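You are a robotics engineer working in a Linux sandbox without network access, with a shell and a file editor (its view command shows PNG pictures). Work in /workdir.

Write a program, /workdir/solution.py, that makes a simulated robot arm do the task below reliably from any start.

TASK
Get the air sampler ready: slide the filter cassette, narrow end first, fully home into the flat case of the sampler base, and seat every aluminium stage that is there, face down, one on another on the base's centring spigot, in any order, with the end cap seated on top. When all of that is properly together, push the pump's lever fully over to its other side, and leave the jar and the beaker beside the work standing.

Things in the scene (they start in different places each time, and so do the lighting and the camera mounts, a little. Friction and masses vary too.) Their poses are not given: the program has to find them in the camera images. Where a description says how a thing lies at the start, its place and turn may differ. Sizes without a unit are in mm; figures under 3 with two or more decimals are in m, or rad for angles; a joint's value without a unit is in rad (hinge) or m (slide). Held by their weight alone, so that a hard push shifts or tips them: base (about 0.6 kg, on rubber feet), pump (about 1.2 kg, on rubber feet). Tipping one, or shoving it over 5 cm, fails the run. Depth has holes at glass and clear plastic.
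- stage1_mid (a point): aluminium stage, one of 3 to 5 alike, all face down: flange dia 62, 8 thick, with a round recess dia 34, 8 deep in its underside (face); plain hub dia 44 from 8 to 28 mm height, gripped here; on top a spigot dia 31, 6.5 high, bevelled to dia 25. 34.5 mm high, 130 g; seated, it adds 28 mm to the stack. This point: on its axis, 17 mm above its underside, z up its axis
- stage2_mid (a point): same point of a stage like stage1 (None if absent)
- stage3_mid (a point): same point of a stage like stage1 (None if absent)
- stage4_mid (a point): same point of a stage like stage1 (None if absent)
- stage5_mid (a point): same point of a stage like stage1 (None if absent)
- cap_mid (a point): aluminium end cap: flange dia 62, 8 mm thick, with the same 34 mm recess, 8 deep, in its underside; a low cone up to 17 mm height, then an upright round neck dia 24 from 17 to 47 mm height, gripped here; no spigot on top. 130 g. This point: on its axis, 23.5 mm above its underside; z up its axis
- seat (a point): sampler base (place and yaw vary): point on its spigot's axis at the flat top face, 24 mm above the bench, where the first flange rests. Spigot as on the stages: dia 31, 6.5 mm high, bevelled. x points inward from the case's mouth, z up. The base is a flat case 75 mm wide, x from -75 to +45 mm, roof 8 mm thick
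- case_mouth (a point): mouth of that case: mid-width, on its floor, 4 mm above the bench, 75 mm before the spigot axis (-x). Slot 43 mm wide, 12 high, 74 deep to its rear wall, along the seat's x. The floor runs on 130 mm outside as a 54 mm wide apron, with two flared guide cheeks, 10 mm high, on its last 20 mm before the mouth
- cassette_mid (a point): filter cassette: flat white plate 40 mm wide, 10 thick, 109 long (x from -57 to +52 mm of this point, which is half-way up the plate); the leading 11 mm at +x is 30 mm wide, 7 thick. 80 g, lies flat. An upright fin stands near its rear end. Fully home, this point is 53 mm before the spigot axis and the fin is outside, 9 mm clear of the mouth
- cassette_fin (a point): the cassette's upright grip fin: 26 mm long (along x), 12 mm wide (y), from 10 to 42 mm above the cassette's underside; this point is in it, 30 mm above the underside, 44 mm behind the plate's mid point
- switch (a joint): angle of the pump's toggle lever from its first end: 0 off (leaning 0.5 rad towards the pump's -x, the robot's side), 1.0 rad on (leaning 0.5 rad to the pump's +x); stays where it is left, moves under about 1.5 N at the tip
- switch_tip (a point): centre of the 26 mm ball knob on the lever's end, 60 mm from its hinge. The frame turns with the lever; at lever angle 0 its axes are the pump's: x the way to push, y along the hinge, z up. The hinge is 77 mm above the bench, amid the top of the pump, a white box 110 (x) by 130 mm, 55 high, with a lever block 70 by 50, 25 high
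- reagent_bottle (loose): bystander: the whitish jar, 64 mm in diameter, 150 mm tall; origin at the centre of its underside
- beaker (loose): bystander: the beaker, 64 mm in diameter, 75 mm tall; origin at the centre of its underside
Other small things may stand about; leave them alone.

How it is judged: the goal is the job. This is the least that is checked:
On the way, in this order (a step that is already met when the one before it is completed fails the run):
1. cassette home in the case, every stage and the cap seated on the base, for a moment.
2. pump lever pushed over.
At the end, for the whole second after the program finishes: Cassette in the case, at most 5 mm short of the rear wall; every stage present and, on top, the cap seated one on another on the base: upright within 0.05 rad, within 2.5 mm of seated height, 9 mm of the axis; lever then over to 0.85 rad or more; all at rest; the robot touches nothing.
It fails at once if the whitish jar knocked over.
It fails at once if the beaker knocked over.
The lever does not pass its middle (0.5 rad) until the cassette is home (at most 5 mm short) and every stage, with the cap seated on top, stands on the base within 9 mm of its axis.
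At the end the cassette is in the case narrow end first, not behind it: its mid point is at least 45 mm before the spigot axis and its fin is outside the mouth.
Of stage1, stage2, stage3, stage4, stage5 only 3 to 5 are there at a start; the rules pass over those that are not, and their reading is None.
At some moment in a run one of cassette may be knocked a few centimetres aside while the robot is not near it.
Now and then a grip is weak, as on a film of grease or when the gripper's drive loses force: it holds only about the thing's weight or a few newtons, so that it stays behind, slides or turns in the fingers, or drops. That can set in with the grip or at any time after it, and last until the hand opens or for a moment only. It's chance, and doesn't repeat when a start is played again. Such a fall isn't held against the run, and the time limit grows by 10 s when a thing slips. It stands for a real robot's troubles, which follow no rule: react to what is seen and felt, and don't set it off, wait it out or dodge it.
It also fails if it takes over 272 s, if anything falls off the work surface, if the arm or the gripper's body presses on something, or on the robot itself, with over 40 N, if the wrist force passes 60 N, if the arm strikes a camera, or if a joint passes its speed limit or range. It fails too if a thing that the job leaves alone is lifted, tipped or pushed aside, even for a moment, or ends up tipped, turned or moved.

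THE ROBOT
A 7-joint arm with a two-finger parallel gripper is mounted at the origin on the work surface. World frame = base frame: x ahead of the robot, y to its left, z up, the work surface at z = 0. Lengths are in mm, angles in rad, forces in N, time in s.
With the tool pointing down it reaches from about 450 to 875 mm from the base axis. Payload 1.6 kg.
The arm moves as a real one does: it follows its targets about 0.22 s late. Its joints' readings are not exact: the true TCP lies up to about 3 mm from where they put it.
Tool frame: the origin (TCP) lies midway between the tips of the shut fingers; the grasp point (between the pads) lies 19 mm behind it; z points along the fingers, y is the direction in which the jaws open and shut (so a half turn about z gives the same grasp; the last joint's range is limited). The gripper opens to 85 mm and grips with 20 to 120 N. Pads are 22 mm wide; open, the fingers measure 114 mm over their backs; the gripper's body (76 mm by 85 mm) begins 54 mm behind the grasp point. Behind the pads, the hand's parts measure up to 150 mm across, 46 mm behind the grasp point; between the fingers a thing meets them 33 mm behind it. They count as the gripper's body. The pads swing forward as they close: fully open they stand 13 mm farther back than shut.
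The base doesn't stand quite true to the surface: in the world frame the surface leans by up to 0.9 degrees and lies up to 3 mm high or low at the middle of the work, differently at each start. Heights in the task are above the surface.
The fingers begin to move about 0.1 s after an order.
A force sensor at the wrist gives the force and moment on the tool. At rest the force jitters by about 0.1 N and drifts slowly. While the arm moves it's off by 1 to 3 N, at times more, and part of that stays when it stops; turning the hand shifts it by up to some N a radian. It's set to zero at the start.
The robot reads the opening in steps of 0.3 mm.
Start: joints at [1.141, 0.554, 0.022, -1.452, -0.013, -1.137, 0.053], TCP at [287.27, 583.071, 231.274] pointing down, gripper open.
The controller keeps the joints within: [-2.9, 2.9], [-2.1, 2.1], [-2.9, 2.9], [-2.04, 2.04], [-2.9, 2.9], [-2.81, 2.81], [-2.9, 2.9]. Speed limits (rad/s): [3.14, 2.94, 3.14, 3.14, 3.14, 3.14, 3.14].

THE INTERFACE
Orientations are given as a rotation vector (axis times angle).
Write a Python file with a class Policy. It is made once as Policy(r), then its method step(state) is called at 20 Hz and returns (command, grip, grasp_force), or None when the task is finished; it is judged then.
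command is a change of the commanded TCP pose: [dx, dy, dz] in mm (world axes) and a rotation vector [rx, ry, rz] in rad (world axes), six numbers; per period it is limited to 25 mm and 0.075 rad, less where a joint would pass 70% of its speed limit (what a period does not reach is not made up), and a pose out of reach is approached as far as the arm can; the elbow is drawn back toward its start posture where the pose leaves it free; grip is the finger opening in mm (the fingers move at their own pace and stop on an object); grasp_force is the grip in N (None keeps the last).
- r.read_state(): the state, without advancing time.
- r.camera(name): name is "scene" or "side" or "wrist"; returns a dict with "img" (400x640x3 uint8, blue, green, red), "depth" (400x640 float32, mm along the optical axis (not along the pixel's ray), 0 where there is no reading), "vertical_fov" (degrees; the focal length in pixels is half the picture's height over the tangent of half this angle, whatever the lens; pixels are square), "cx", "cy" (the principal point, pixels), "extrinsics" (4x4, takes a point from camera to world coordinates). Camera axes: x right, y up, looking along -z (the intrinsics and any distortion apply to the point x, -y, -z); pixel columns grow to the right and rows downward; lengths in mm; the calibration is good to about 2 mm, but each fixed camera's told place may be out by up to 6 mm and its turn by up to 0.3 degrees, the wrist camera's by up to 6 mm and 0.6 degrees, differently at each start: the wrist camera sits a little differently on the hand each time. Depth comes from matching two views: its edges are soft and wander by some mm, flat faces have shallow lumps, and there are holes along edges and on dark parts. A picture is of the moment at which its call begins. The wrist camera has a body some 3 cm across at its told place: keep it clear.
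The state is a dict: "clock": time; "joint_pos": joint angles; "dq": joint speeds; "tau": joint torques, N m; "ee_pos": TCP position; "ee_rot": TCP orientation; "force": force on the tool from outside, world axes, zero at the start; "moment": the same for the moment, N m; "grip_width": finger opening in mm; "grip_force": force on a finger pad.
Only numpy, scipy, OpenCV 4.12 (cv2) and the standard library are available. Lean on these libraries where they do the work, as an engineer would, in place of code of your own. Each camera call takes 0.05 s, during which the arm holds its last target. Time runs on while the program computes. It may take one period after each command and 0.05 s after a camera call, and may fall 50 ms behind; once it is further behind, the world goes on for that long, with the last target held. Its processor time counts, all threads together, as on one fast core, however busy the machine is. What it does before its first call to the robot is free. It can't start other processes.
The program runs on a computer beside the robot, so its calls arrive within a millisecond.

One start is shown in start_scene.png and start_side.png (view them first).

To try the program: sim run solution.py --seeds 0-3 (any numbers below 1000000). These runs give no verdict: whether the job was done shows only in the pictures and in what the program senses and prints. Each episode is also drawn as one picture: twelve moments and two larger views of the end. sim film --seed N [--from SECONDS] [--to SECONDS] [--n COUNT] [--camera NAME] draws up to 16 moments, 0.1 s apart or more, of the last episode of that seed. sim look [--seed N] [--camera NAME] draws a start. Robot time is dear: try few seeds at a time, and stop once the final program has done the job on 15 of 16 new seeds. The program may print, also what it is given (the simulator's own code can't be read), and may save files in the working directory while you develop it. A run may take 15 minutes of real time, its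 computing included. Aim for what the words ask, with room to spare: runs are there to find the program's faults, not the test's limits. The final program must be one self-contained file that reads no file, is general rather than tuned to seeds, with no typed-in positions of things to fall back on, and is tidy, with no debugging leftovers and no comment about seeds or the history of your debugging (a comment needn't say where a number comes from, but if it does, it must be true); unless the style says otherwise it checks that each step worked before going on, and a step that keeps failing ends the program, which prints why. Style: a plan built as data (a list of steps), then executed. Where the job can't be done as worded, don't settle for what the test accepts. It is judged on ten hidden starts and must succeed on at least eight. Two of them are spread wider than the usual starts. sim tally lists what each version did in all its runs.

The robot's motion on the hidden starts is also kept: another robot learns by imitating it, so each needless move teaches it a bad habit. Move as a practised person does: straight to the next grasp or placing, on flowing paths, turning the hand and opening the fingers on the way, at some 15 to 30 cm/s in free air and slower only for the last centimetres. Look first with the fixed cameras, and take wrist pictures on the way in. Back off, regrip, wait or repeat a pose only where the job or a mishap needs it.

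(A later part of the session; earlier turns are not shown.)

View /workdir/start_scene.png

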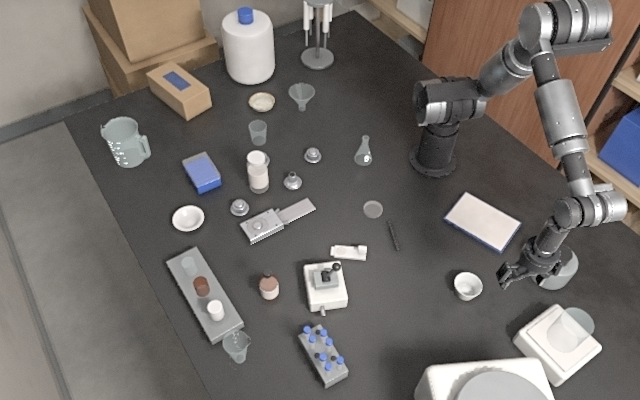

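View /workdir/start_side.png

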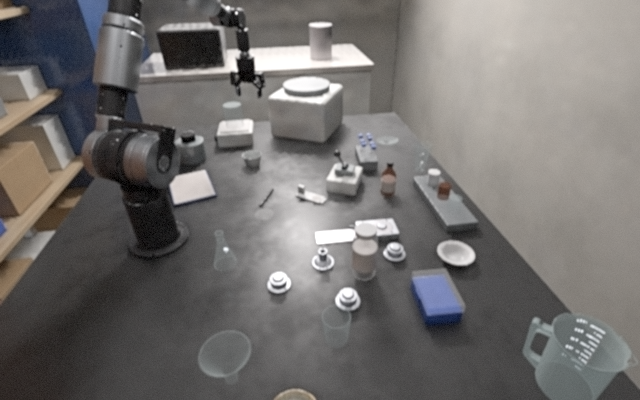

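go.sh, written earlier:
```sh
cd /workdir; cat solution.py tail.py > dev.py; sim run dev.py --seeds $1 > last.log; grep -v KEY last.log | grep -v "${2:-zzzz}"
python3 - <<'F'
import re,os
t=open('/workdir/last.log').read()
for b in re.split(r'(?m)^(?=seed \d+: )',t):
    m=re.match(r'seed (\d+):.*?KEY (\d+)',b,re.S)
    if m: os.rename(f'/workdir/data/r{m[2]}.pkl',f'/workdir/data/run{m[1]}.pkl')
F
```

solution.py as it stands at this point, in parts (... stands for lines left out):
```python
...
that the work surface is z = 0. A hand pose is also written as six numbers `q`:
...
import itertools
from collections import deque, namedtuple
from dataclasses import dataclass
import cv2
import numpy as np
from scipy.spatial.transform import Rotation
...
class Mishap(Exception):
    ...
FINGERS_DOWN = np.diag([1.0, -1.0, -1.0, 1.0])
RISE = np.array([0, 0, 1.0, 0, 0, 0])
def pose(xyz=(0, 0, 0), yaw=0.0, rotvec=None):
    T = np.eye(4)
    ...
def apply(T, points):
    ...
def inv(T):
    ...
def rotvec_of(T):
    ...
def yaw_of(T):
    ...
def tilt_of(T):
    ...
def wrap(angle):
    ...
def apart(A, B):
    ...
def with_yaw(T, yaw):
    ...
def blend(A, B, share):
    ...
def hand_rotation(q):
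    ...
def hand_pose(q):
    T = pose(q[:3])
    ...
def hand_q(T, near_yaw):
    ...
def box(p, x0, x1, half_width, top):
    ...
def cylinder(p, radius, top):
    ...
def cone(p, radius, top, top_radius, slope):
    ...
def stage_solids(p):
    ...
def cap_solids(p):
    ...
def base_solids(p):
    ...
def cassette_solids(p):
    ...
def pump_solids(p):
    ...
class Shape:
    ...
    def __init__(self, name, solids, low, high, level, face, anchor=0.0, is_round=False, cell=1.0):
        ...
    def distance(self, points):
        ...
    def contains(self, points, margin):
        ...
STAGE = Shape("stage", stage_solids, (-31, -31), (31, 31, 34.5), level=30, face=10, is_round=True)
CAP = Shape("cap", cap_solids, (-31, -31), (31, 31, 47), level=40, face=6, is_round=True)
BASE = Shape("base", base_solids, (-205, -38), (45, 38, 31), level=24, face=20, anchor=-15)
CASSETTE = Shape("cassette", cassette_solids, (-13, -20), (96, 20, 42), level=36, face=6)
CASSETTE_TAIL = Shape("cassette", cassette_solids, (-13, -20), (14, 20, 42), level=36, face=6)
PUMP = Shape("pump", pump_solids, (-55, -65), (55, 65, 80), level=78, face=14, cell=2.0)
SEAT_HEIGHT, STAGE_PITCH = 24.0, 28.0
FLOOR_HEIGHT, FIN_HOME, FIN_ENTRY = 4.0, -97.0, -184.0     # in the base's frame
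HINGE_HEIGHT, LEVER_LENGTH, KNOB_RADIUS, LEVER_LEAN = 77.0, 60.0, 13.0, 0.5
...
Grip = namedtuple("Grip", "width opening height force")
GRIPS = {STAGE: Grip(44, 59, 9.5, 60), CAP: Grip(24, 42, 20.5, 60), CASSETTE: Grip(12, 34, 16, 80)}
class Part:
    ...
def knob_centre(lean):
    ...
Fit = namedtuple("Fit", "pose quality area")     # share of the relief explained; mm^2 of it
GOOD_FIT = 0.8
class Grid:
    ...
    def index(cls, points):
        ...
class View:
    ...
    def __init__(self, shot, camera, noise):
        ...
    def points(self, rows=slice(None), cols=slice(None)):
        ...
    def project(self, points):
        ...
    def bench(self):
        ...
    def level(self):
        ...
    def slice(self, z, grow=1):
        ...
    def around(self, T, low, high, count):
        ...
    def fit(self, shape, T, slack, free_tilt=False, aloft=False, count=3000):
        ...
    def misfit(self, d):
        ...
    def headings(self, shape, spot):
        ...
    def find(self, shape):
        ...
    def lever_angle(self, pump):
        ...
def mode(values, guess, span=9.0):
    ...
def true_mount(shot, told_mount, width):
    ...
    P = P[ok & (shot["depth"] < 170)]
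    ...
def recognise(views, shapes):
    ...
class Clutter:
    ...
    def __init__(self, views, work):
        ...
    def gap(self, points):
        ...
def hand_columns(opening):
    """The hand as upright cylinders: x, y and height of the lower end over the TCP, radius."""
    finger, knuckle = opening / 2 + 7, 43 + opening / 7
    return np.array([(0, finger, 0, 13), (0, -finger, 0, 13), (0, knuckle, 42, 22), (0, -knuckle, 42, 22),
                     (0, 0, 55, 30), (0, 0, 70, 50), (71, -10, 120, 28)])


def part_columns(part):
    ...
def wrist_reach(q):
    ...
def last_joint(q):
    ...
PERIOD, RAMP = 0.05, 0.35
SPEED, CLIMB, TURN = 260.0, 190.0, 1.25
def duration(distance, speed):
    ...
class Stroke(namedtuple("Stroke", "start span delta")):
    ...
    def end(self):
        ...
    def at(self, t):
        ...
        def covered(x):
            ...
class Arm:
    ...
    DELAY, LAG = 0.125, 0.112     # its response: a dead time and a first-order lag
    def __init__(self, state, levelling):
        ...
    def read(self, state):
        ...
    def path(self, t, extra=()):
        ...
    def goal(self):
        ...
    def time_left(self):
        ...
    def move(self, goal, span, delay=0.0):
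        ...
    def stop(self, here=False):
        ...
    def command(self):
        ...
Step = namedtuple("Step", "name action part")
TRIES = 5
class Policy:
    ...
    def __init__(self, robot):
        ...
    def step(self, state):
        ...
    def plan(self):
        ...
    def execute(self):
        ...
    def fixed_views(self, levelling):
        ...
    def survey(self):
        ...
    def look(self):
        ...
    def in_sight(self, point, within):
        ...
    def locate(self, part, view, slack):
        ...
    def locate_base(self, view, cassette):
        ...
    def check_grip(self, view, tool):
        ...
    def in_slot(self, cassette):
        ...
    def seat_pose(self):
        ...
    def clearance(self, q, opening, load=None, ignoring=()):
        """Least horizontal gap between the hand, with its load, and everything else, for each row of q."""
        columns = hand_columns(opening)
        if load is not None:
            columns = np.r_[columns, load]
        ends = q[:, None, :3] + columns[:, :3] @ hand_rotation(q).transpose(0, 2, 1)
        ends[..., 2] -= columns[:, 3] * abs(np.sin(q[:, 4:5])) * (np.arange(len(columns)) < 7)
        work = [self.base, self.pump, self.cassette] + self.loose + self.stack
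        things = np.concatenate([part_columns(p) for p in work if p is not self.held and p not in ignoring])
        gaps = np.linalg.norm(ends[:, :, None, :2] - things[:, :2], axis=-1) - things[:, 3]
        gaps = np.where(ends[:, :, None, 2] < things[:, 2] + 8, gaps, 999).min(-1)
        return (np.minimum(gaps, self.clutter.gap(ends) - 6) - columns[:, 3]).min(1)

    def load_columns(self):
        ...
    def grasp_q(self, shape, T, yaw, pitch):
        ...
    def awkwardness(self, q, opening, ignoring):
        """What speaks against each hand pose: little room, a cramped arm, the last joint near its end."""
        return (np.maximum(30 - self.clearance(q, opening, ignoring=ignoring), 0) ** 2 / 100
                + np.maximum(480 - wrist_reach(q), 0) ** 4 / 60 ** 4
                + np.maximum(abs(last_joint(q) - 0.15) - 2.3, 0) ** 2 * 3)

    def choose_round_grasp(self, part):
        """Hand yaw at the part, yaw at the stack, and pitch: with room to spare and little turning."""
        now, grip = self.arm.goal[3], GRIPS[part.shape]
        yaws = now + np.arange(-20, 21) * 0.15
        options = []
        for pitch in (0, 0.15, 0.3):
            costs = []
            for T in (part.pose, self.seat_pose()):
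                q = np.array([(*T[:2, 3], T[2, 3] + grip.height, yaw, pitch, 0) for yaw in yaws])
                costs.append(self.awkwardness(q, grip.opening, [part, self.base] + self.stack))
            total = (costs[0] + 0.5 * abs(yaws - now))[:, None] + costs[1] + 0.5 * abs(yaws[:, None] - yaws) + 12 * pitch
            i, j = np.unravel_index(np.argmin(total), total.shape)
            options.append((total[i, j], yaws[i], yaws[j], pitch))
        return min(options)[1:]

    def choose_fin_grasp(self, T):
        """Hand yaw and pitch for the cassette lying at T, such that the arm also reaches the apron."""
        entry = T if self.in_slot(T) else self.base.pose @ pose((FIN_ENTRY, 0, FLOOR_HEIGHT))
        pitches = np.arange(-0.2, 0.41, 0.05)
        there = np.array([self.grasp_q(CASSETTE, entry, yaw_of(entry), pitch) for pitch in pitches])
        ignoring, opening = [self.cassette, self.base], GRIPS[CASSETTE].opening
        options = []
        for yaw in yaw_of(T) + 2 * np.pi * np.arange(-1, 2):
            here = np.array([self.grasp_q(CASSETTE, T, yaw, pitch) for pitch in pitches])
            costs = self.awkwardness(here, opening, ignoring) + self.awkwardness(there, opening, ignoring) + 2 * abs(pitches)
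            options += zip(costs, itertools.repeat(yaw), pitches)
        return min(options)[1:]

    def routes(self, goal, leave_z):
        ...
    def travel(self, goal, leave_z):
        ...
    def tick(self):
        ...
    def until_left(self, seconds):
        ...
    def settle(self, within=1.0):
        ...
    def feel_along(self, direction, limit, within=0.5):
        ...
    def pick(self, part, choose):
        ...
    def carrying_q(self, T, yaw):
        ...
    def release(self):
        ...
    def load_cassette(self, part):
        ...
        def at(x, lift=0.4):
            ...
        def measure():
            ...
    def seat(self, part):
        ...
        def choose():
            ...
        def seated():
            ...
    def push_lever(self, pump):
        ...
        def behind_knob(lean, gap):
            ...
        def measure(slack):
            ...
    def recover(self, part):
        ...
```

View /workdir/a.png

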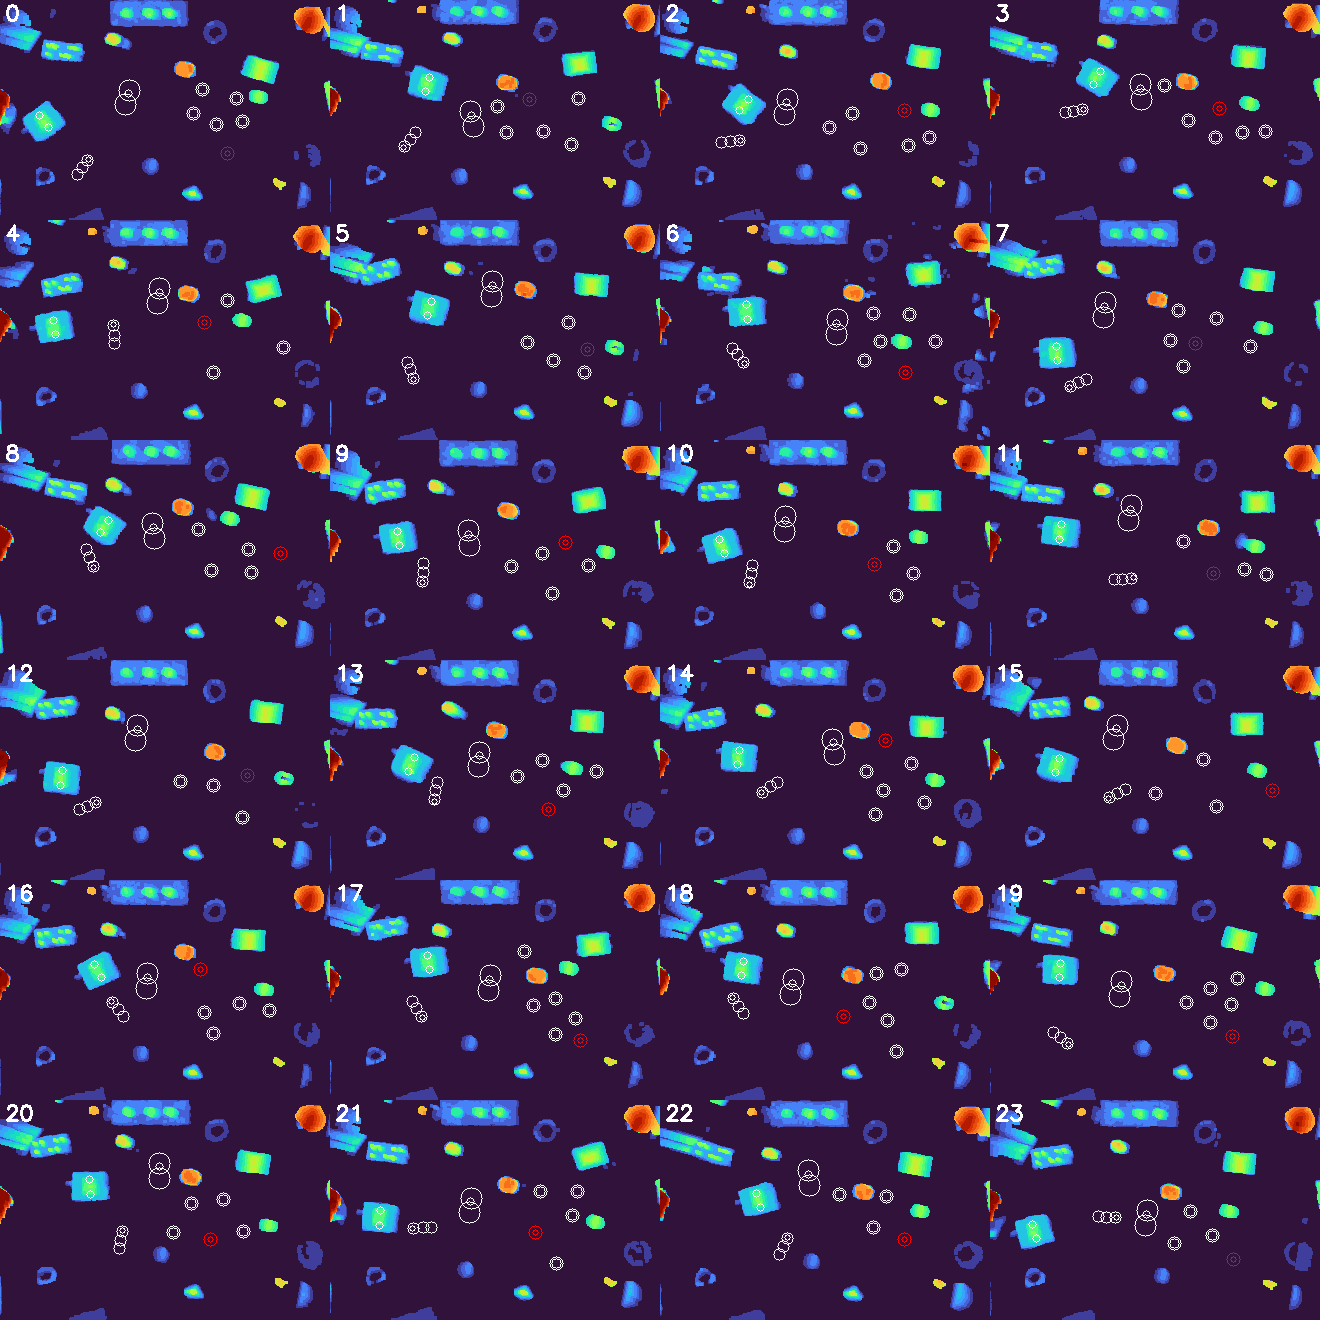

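```bash
cd /workdir; python3 - <<'E'
s=open('solution.py').read()
s=s.replace('''    finger, knuckle = opening / 2 + 7, 43 + opening / 7
    return np.array([(0, finger, 0, 13), (0, -finger, 0, 13), (0, knuckle, 42, 22), (0, -knuckle, 42, 22),
                     (0, 0, 55, 30), (0, 0, 70, 50), (71, -10, 120, 28)])''','''    finger = [(opening / 2 + 5, 0, 13), (27 + 0.35 * opening, 45, 18), (45 + opening / 7, 70, 18)]
    return np.array([(0, side * y, z, radius) for y, z, radius in finger for side in (-1, 1)]
                    + [(0, 0, 50, 24), (0, 0, 70, 48), (71, -10, 122, 24)])''')
s=s.replace('''        columns = hand_columns(opening)
        if load is not None:
            columns = np.r_[columns, load]
''','''        hand = hand_columns(opening)
        columns = hand if load is None else np.r_[hand, load]
''').replace("        ends[..., 2] -= columns[:, 3] * abs(np.sin(q[:, 4:5])) * (np.arange(len(columns)) < 7)","        ends[:, :len(hand), 2] -= hand[:, 3] * abs(np.sin(q[:, 4:5]))")
s=s.replace("np.maximum(30 - self.clearance(q, opening, ignoring=ignoring), 0) ** 2 / 100","np.maximum(22 - self.clearance(q, opening, ignoring=ignoring), 0) ** 2 / 100").replace("+ 12 * pitch","+ 25 * pitch").replace("+ 2 * abs(pitches)","+ 4 * abs(pitches)")
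s=s.replace("self.clutter.gap(ends) - 6)","self.clutter.gap(ends) - 3)")
open('solution.py','w').write(s)
E
OMP_NUM_THREADS=1 python3 t7.py | cut -c1-250
cat > show.py <<'E'
import pickle,sys,numpy as np
np.set_printoptions(suppress=True,linewidth=200)
L=pickle.load(open(f'/workdir/data/run{sys.argv[1]}.pkl','rb'))
a,b=(float(x) for x in sys.argv[2:4]) if len(sys.argv)>3 else (0,999)
k=int(sys.argv[4]) if len(sys.argv)>4 else 0
rows=[(float(e.split()[0])+.001,e) for e in L['ev']]
if k: rows+=[(s['clock'],'%.2f   q %s ang %s des-q %s bias %s F %s w %.1f/%d pf %.0f j3,4,7 %s cpu %d %s'%(s['clock'],s['q'][:3].round(1),s['q'][3:].round(2),(s['des']-s['q'])[:3].round(1),s['bias'][:3].round(1),s['force'].round(1),s['grip_width'],s['op'],s['grip_force'],s['joint_pos'][[2,3,6]].round(2),s['cpu']*1000,'C' if s['ic'] else '')) for s in L['steps'][::k]]
for t,e in sorted(rows,key=lambda r:r[0]):
    if a<=t<=b: print(e)
E
time bash go.sh 0; python3 show.py 0
```

```text
0 1.11 0.019 6 pumpyaw 0.62 cas yaw 2.50 pitch -0.00 reach 449 459 j7 -2.07 cl 107 | s -0.2 -0.2 0.00 c25/143; s -0.7 -0.7 0.00 c5/122; s -0.2 -0.2 0.00 c25/143; s -0.2 -0.2 0.00 c31/143; s -0.1 -0.1 0.00 c16/141; c -0.2 -0.2 0.00 c71/144; 
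1 0.93 0.016 6 pumpyaw -0.30 cas yaw -0.68 pitch 0.35 reach 546 443 j7 1.42 cl 104 | s -1.2 -1.2 0.00 c15/73; s 0.2 0.2 0.00 c66/42; s 0.2 0.2 0.00 c54/42; s 0.2 0.2 0.00 c54/42; s 0.2 0.2 0.00 c21/42; c -1.5 -1.5 0.00 c21/93; 
2 1.07 0.021 6 pumpyaw -0.67 cas yaw 1.70 pitch 0.15 reach 549 459 j7 -1.05 cl 17 | s -0.2 -0.2 0.00 c74/32; s -0.2 -0.2 0.00 c39/32; s -0.3 -0.3 0.00 c22/38; c -0.8 -0.8 0.00 c22/45; s -0.2 -0.2 0.00 c39/32; s -0.3 -0.3 0.00 c22/38; 
3 1.13 0.020 6 pumpyaw -0.55 cas yaw 1.73 pitch -0.00 reach 604 447 j7 -1.28 cl 30 | s 0.1 0.1 0.00 c34/27; s 1.1 1.1 0.00 c5/78; s 0.1 0.1 0.00 c21/27; s -0.5 -0.5 0.00 c22/37; s -0.5 -0.5 0.00 c22/37; c 0.1 0.1 0.00 c17/47; 
4 1.10 0.018 4 pumpyaw 0.18 cas yaw 3.17 pitch -0.00 reach 592 512 j7 -2.86 cl 114 | s -0.6 -0.6 0.00 c38/19; s -0.5 -0.6 0.00 c111/19; c -0.5 -0.5 0.00 c39/16; s -0.2 -0.6 0.00 c15/19; 
5 1.00 0.020 5 pumpyaw -0.28 cas yaw 0.36 pitch -0.00 reach 458 538 j7 0.23 cl 86 | s -0.1 -0.1 0.00 c54/21; c -0.5 -0.5 0.00 c16/31; s -0.1 -0.1 0.00 c54/21; s -0.1 -0.1 0.00 c59/21; s -0.1 -0.1 0.00 c51/21; 
6 1.03 0.019 6 pumpyaw 0.06 cas yaw 0.66 pitch 0.20 reach 568 447 j7 -0.02 cl 71 | s -0.0 0.1 0.00 c19/20; s -0.0 0.1 0.00 c39/20; s -0.8 -0.8 0.00 c1/24; s -0.0 0.1 0.00 c39/20; s -0.0 0.1 0.00 c19/20; c -0.0 0.1 0.00 c45/23; 
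7 1.03 0.020 6 pumpyaw 0.05 cas yaw -1.17 pitch -0.00 reach 451 495 j7 1.74 cl 23 | s -0.1 -0.1 0.00 c51/47; s -0.1 -0.1 0.00 c74/47; s -0.1 -0.1 0.00 c9/47; c -0.1 -0.1 0.00 c29/77; s -0.1 -0.1 0.00 c20/47; s 0.4 0.4 0.00 c1/46; 
8 0.92 0.020 5 pumpyaw -0.58 cas yaw 0.41 pitch -0.00 reach 541 450 j7 0.10 cl 40 | s 0.1 0.1 0.00 c81/42; s 0.1 0.1 0.00 c51/42; s 0.1 0.1 0.00 c55/42; s -0.2 -0.2 0.00 c18/33; c 0.1 0.1 0.00 c60/42; 
9 1.14 0.018 5 pumpyaw 0.13 cas yaw -0.07 pitch 0.05 reach 503 440 j7 0.65 cl 89 | s 0.1 0.1 0.00 c24/82; s -0.0 -0.0 0.00 c5/84; s 0.1 0.1 0.00 c60/82; s 0.1 0.1 0.00 c111/82; c 0.1 0.1 0.00 c33/82; 
10 0.94 0.020 4 pumpyaw 0.33 cas yaw -0.15 pitch -0.00 reach 493 505 j7 0.76 cl 83 | s -0.1 -0.1 0.00 c53/47; s -0.4 -0.4 0.00 c22/47; c -0.1 -0.1 0.00 c51/49; s -0.1 -0.1 0.00 c53/47; 
11 0.93 0.018 4 pumpyaw -0.12 cas yaw 1.68 pitch -0.00 reach 435 538 j7 -1.95 cl 50 | s 0.4 0.4 0.00 c21/31; s 0.4 0.4 0.00 c21/31; s -0.1 0.1 0.00 c18/22; c -0.2 -0.2 0.00 c56/39; 
12 0.95 0.023 4 pumpyaw -0.12 cas yaw 1.99 pitch -0.00 reach 484 534 j7 -1.43 cl 42 | s -0.1 0.3 0.00 c54/21; s 0.6 0.6 0.00 c22/29; s -0.1 0.3 0.00 c88/21; c -0.1 -0.1 0.00 c39/15; 
13 0.98 0.023 5 pumpyaw -0.43 cas yaw -0.17 pitch 0.10 reach 496 449 j7 0.66 cl 46 | s -0.1 0.4 0.00 c48/28; s -0.1 0.4 0.00 c13/28; s 0.7 0.7 0.00 c1/22; s 0.4 0.4 0.00 c26/28; c -0.1 0.4 0.00 c50/28; 
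14 1.15 0.025 6 pumpyaw -0.11 cas yaw -0.96 pitch -0.00 reach 507 475 j7 1.44 cl 33 | s 0.0 -0.1 0.00 c26/23; s -0.1 -0.1 0.00 c34/23; s 0.0 -0.1 0.00 c49/23; s -0.1 -0.1 0.00 c34/23; c 0.3 -0.1 0.00 c18/24; s -0.1 -0.1 0.00 c18/23; 
15 0.98 0.018 4 pumpyaw -0.32 cas yaw -1.08 pitch -0.00 reach 460 555 j7 1.33 cl 100 | s -0.2 -0.2 0.00 c131/50; s -0.2 -0.2 0.00 c49/50; c -0.2 -0.2 0.00 c11/51; s 0.2 0.2 0.00 c21/56; 
16 0.98 0.022 5 pumpyaw 0.47 cas yaw -2.43 pitch 0.10 reach 503 443 j7 2.81 cl 39 | s -0.1 -0.1 0.00 c9/52; s -0.1 -0.1 0.00 c38/52; s -0.1 -0.1 0.00 c19/52; s -0.1 -0.1 0.00 c38/52; c -0.1 -0.1 0.00 c8/60; 
17 1.15 0.020 6 pumpyaw 0.13 cas yaw 0.55 pitch 0.15 reach 552 447 j7 0.01 cl 88 | s -0.1 -0.1 0.00 c26/79; s -0.1 -0.1 0.00 c27/79; c -0.1 -0.1 0.00 c35/81; s -0.7 -0.7 0.00 c19/78; s -0.2 -0.2 0.00 c21/81; s -0.1 -0.1 0.00 c37/79; 
18 0.99 0.024 6 pumpyaw -0.16 cas yaw -2.58 pitch 0.15 reach 574 452 j7 3.18 cl 23 | s -0.2 -0.2 0.00 c73/77; s -0.8 -0.8 0.00 c9/80; s -0.2 -0.2 0.00 c30/77; s -0.2 -0.2 0.00 c25/77; s -0.2 -0.2 0.00 c30/77; c -0.2 -0.2 0.00 c39/83; 
19 1.03 0.022 6 pumpyaw -0.07 cas yaw 0.94 pitch 0.15 reach 503 445 j7 -0.15 cl 161 | c -0.2 -0.2 0.00 c40/75; s 0.4 0.4 0.00 c20/73; s -0.2 -0.2 0.00 c31/75; s -0.2 -0.2 0.00 c31/75; s -0.2 -0.2 0.00 c31/75; s -0.2 -0.2 0.00 c44/75; 
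20 0.98 0.055 5 pumpyaw 0.02 cas yaw 2.99 pitch -0.00 reach 485 530 j7 -2.67 cl 100 | s -0.8 -0.8 0.00 c20/31; s -0.6 -0.6 0.00 c22/27; s -0.0 -0.0 0.00 c51/22; s -0.0 -0.0 0.00 c46/22; c -0.0 -0.0 0.00 c70/25; 
21 1.10 0.022 5 pumpyaw -0.09 cas yaw -1.54 pitch 0.15 reach 540 447 j7 2.12 cl 38 | s -0.1 -0.1 0.00 c28/68; s -0.1 -0.1 0.00 c87/68; s 0.5 0.5 0.00 c12/53; c -0.1 -0.1 0.00 c96/68; s 0.3 0.3 0.00 c22/57; 
22 0.84 0.020 4 pumpyaw 0.29 cas yaw 2.69 pitch -0.05 reach 462 487 j7 -2.50 cl 65 | s 0.1 0.1 0.00 c20/77; s 1.1 1.1 0.00 c17/86; s 0.7 0.7 0.00 c6/86; c 0.1 0.1 0.00 c51/78; 
23 0.94 0.017 4 pumpyaw 0.29 cas yaw 1.53 pitch 0.35 reach 565 443 j7 -1.29 cl 53 | s -0.0 -0.0 0.00 c22/25; s -0.2 -0.0 0.00 c36/25; s -0.2 -0.0 0.00 c78/25; c -0.2 -0.2 0.00 c66/19; 
seed 0: ran (18.04 s, 0.59 s of it while the program computed)
  peaks (forces smoothed over 0.04 s; joint_speed as a share of its limit): {'wrist_N': 18.73, 'joint_speed': 0.64}
  printed:
    8.3 s: slide the cassette home: the cassette has slipped in the fingers
    12.1 s: slide the cassette home: the cassette is not where it was
    13.6 s: slide the cassette home: the cassette is not where it was
    15.2 s: slide the cassette home: the cassette is not where it was
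    16.7 s: slide the cassette home: the cassette is not where it was
    Stopping: could not slide the cassette home in 5 tries.
seed 0 drawn, picture: /workdir/pics/film_28_0.png
1 run
2.19 fit cassette sl14  q0.94 a5179 at [349.  280.2   2.1] yaw 2.514 tilt [-0.006  0.004] d [ 6.5 -5.   2.1]
4.24 fit cassette sl4 A q0.97 a5243 at [348.8 279.   17. ] yaw 2.502 tilt [ 0.002 -0.001] d [0.3 0.8 0. ]
5.69 fit cassette sl4 A q0.97 a5130 at [395.  213.9  34.1] yaw 0.896 tilt [-0.005 -0.003] d [ 0.5 -0.6  0. ]
5.69 fit base sl14  q0.96 a12483 at [610.2 124.5   4.8] yaw -0.186 tilt [-0.005  0.01 ] d [ 5.3 -1.8  4.8]
6.49 fit cassette sl4 A q0.97 a5133 at [425.2 166.6  36.6] yaw -0.088 tilt [-0.007  0.009] d [ 0.1  1.  -0.1]
6.49 fit base sl4  q0.82 a2754 at [608.3 124.2   4.3] yaw -0.183 tilt [-0.005  0.008] d [-1.9 -0.3 -0.5]
7.24 fit cassette sl4 A q0.97 a5273 at [428.3 157.1  11.4] yaw -0.184 tilt [-0.004  0.008] d [ 0.  -0.3 -0. ]
7.24 fit base sl4  q0.84 a2205 at [609.3 122.6   4.1] yaw -0.203 tilt [-0.003  0.008] d [-0.1 -1.8 -0.5]
8.29 fit cassette sl4 A q0.62 a4019 at [464.5 151.7   7.8] yaw -0.219 tilt [-0.008  0.008] d [0.3 0.7 0.2]
8.29 fit cassette sl20 A q0.50 a3147 at [475.7 146.4   7.6] yaw -0.185 tilt [-0.136  0.029] d [11.5 -4.6 -0. ]
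11.14 fit cassette sl14  q0.00 a-4200 at [350.1 277.    1.8] yaw 2.503 tilt [-0.005  0.007] d [ 1.1 -3.2 -0.3]
11.94 fit cassette sl14  q0.00 a-3843 at [353.6 276.4   2. ] yaw 2.496 tilt [-0.006  0.003] d [ 4.6 -3.9 -0.1]
12.09 fit cassette sl14  q0.00 a-3857 at [353.8 277.    2. ] yaw 2.518 tilt [-0.006  0.003] d [ 4.8 -3.2 -0. ]
13.49 fit cassette sl14  q0.00 a-3817 at [353.1 276.3   2. ] yaw 2.516 tilt [-0.005  0.003] d [ 4.1 -4.  -0.1]
13.64 fit cassette sl14  q0.00 a-3838 at [353.1 276.9   2. ] yaw 2.497 tilt [-0.006  0.005] d [ 4.1 -3.3 -0. ]
15.09 fit cassette sl14  q0.00 a-3805 at [354.3 277.1   2. ] yaw 2.528 tilt [-0.005  0.003] d [ 5.3 -3.1 -0.1]
15.19 fit cassette sl14  q0.00 a-3854 at [353.6 277.3   2.1] yaw 2.533 tilt [-0.006  0.005] d [ 4.6 -2.9  0. ]
16.54 fit cassette sl14  q0.00 a-3820 at [353.1 276.4   2. ] yaw 2.492 tilt [-0.005  0.004] d [ 4.1 -3.8 -0.1]
16.69 fit cassette sl14  q0.00 a-3835 at [353.7 276.7   2.1] yaw 2.522 tilt [-0.006  0.004] d [ 4.7 -3.5  0. ]

real	1m0.230s
user	0m0.103s
sys	0m0.029s
```

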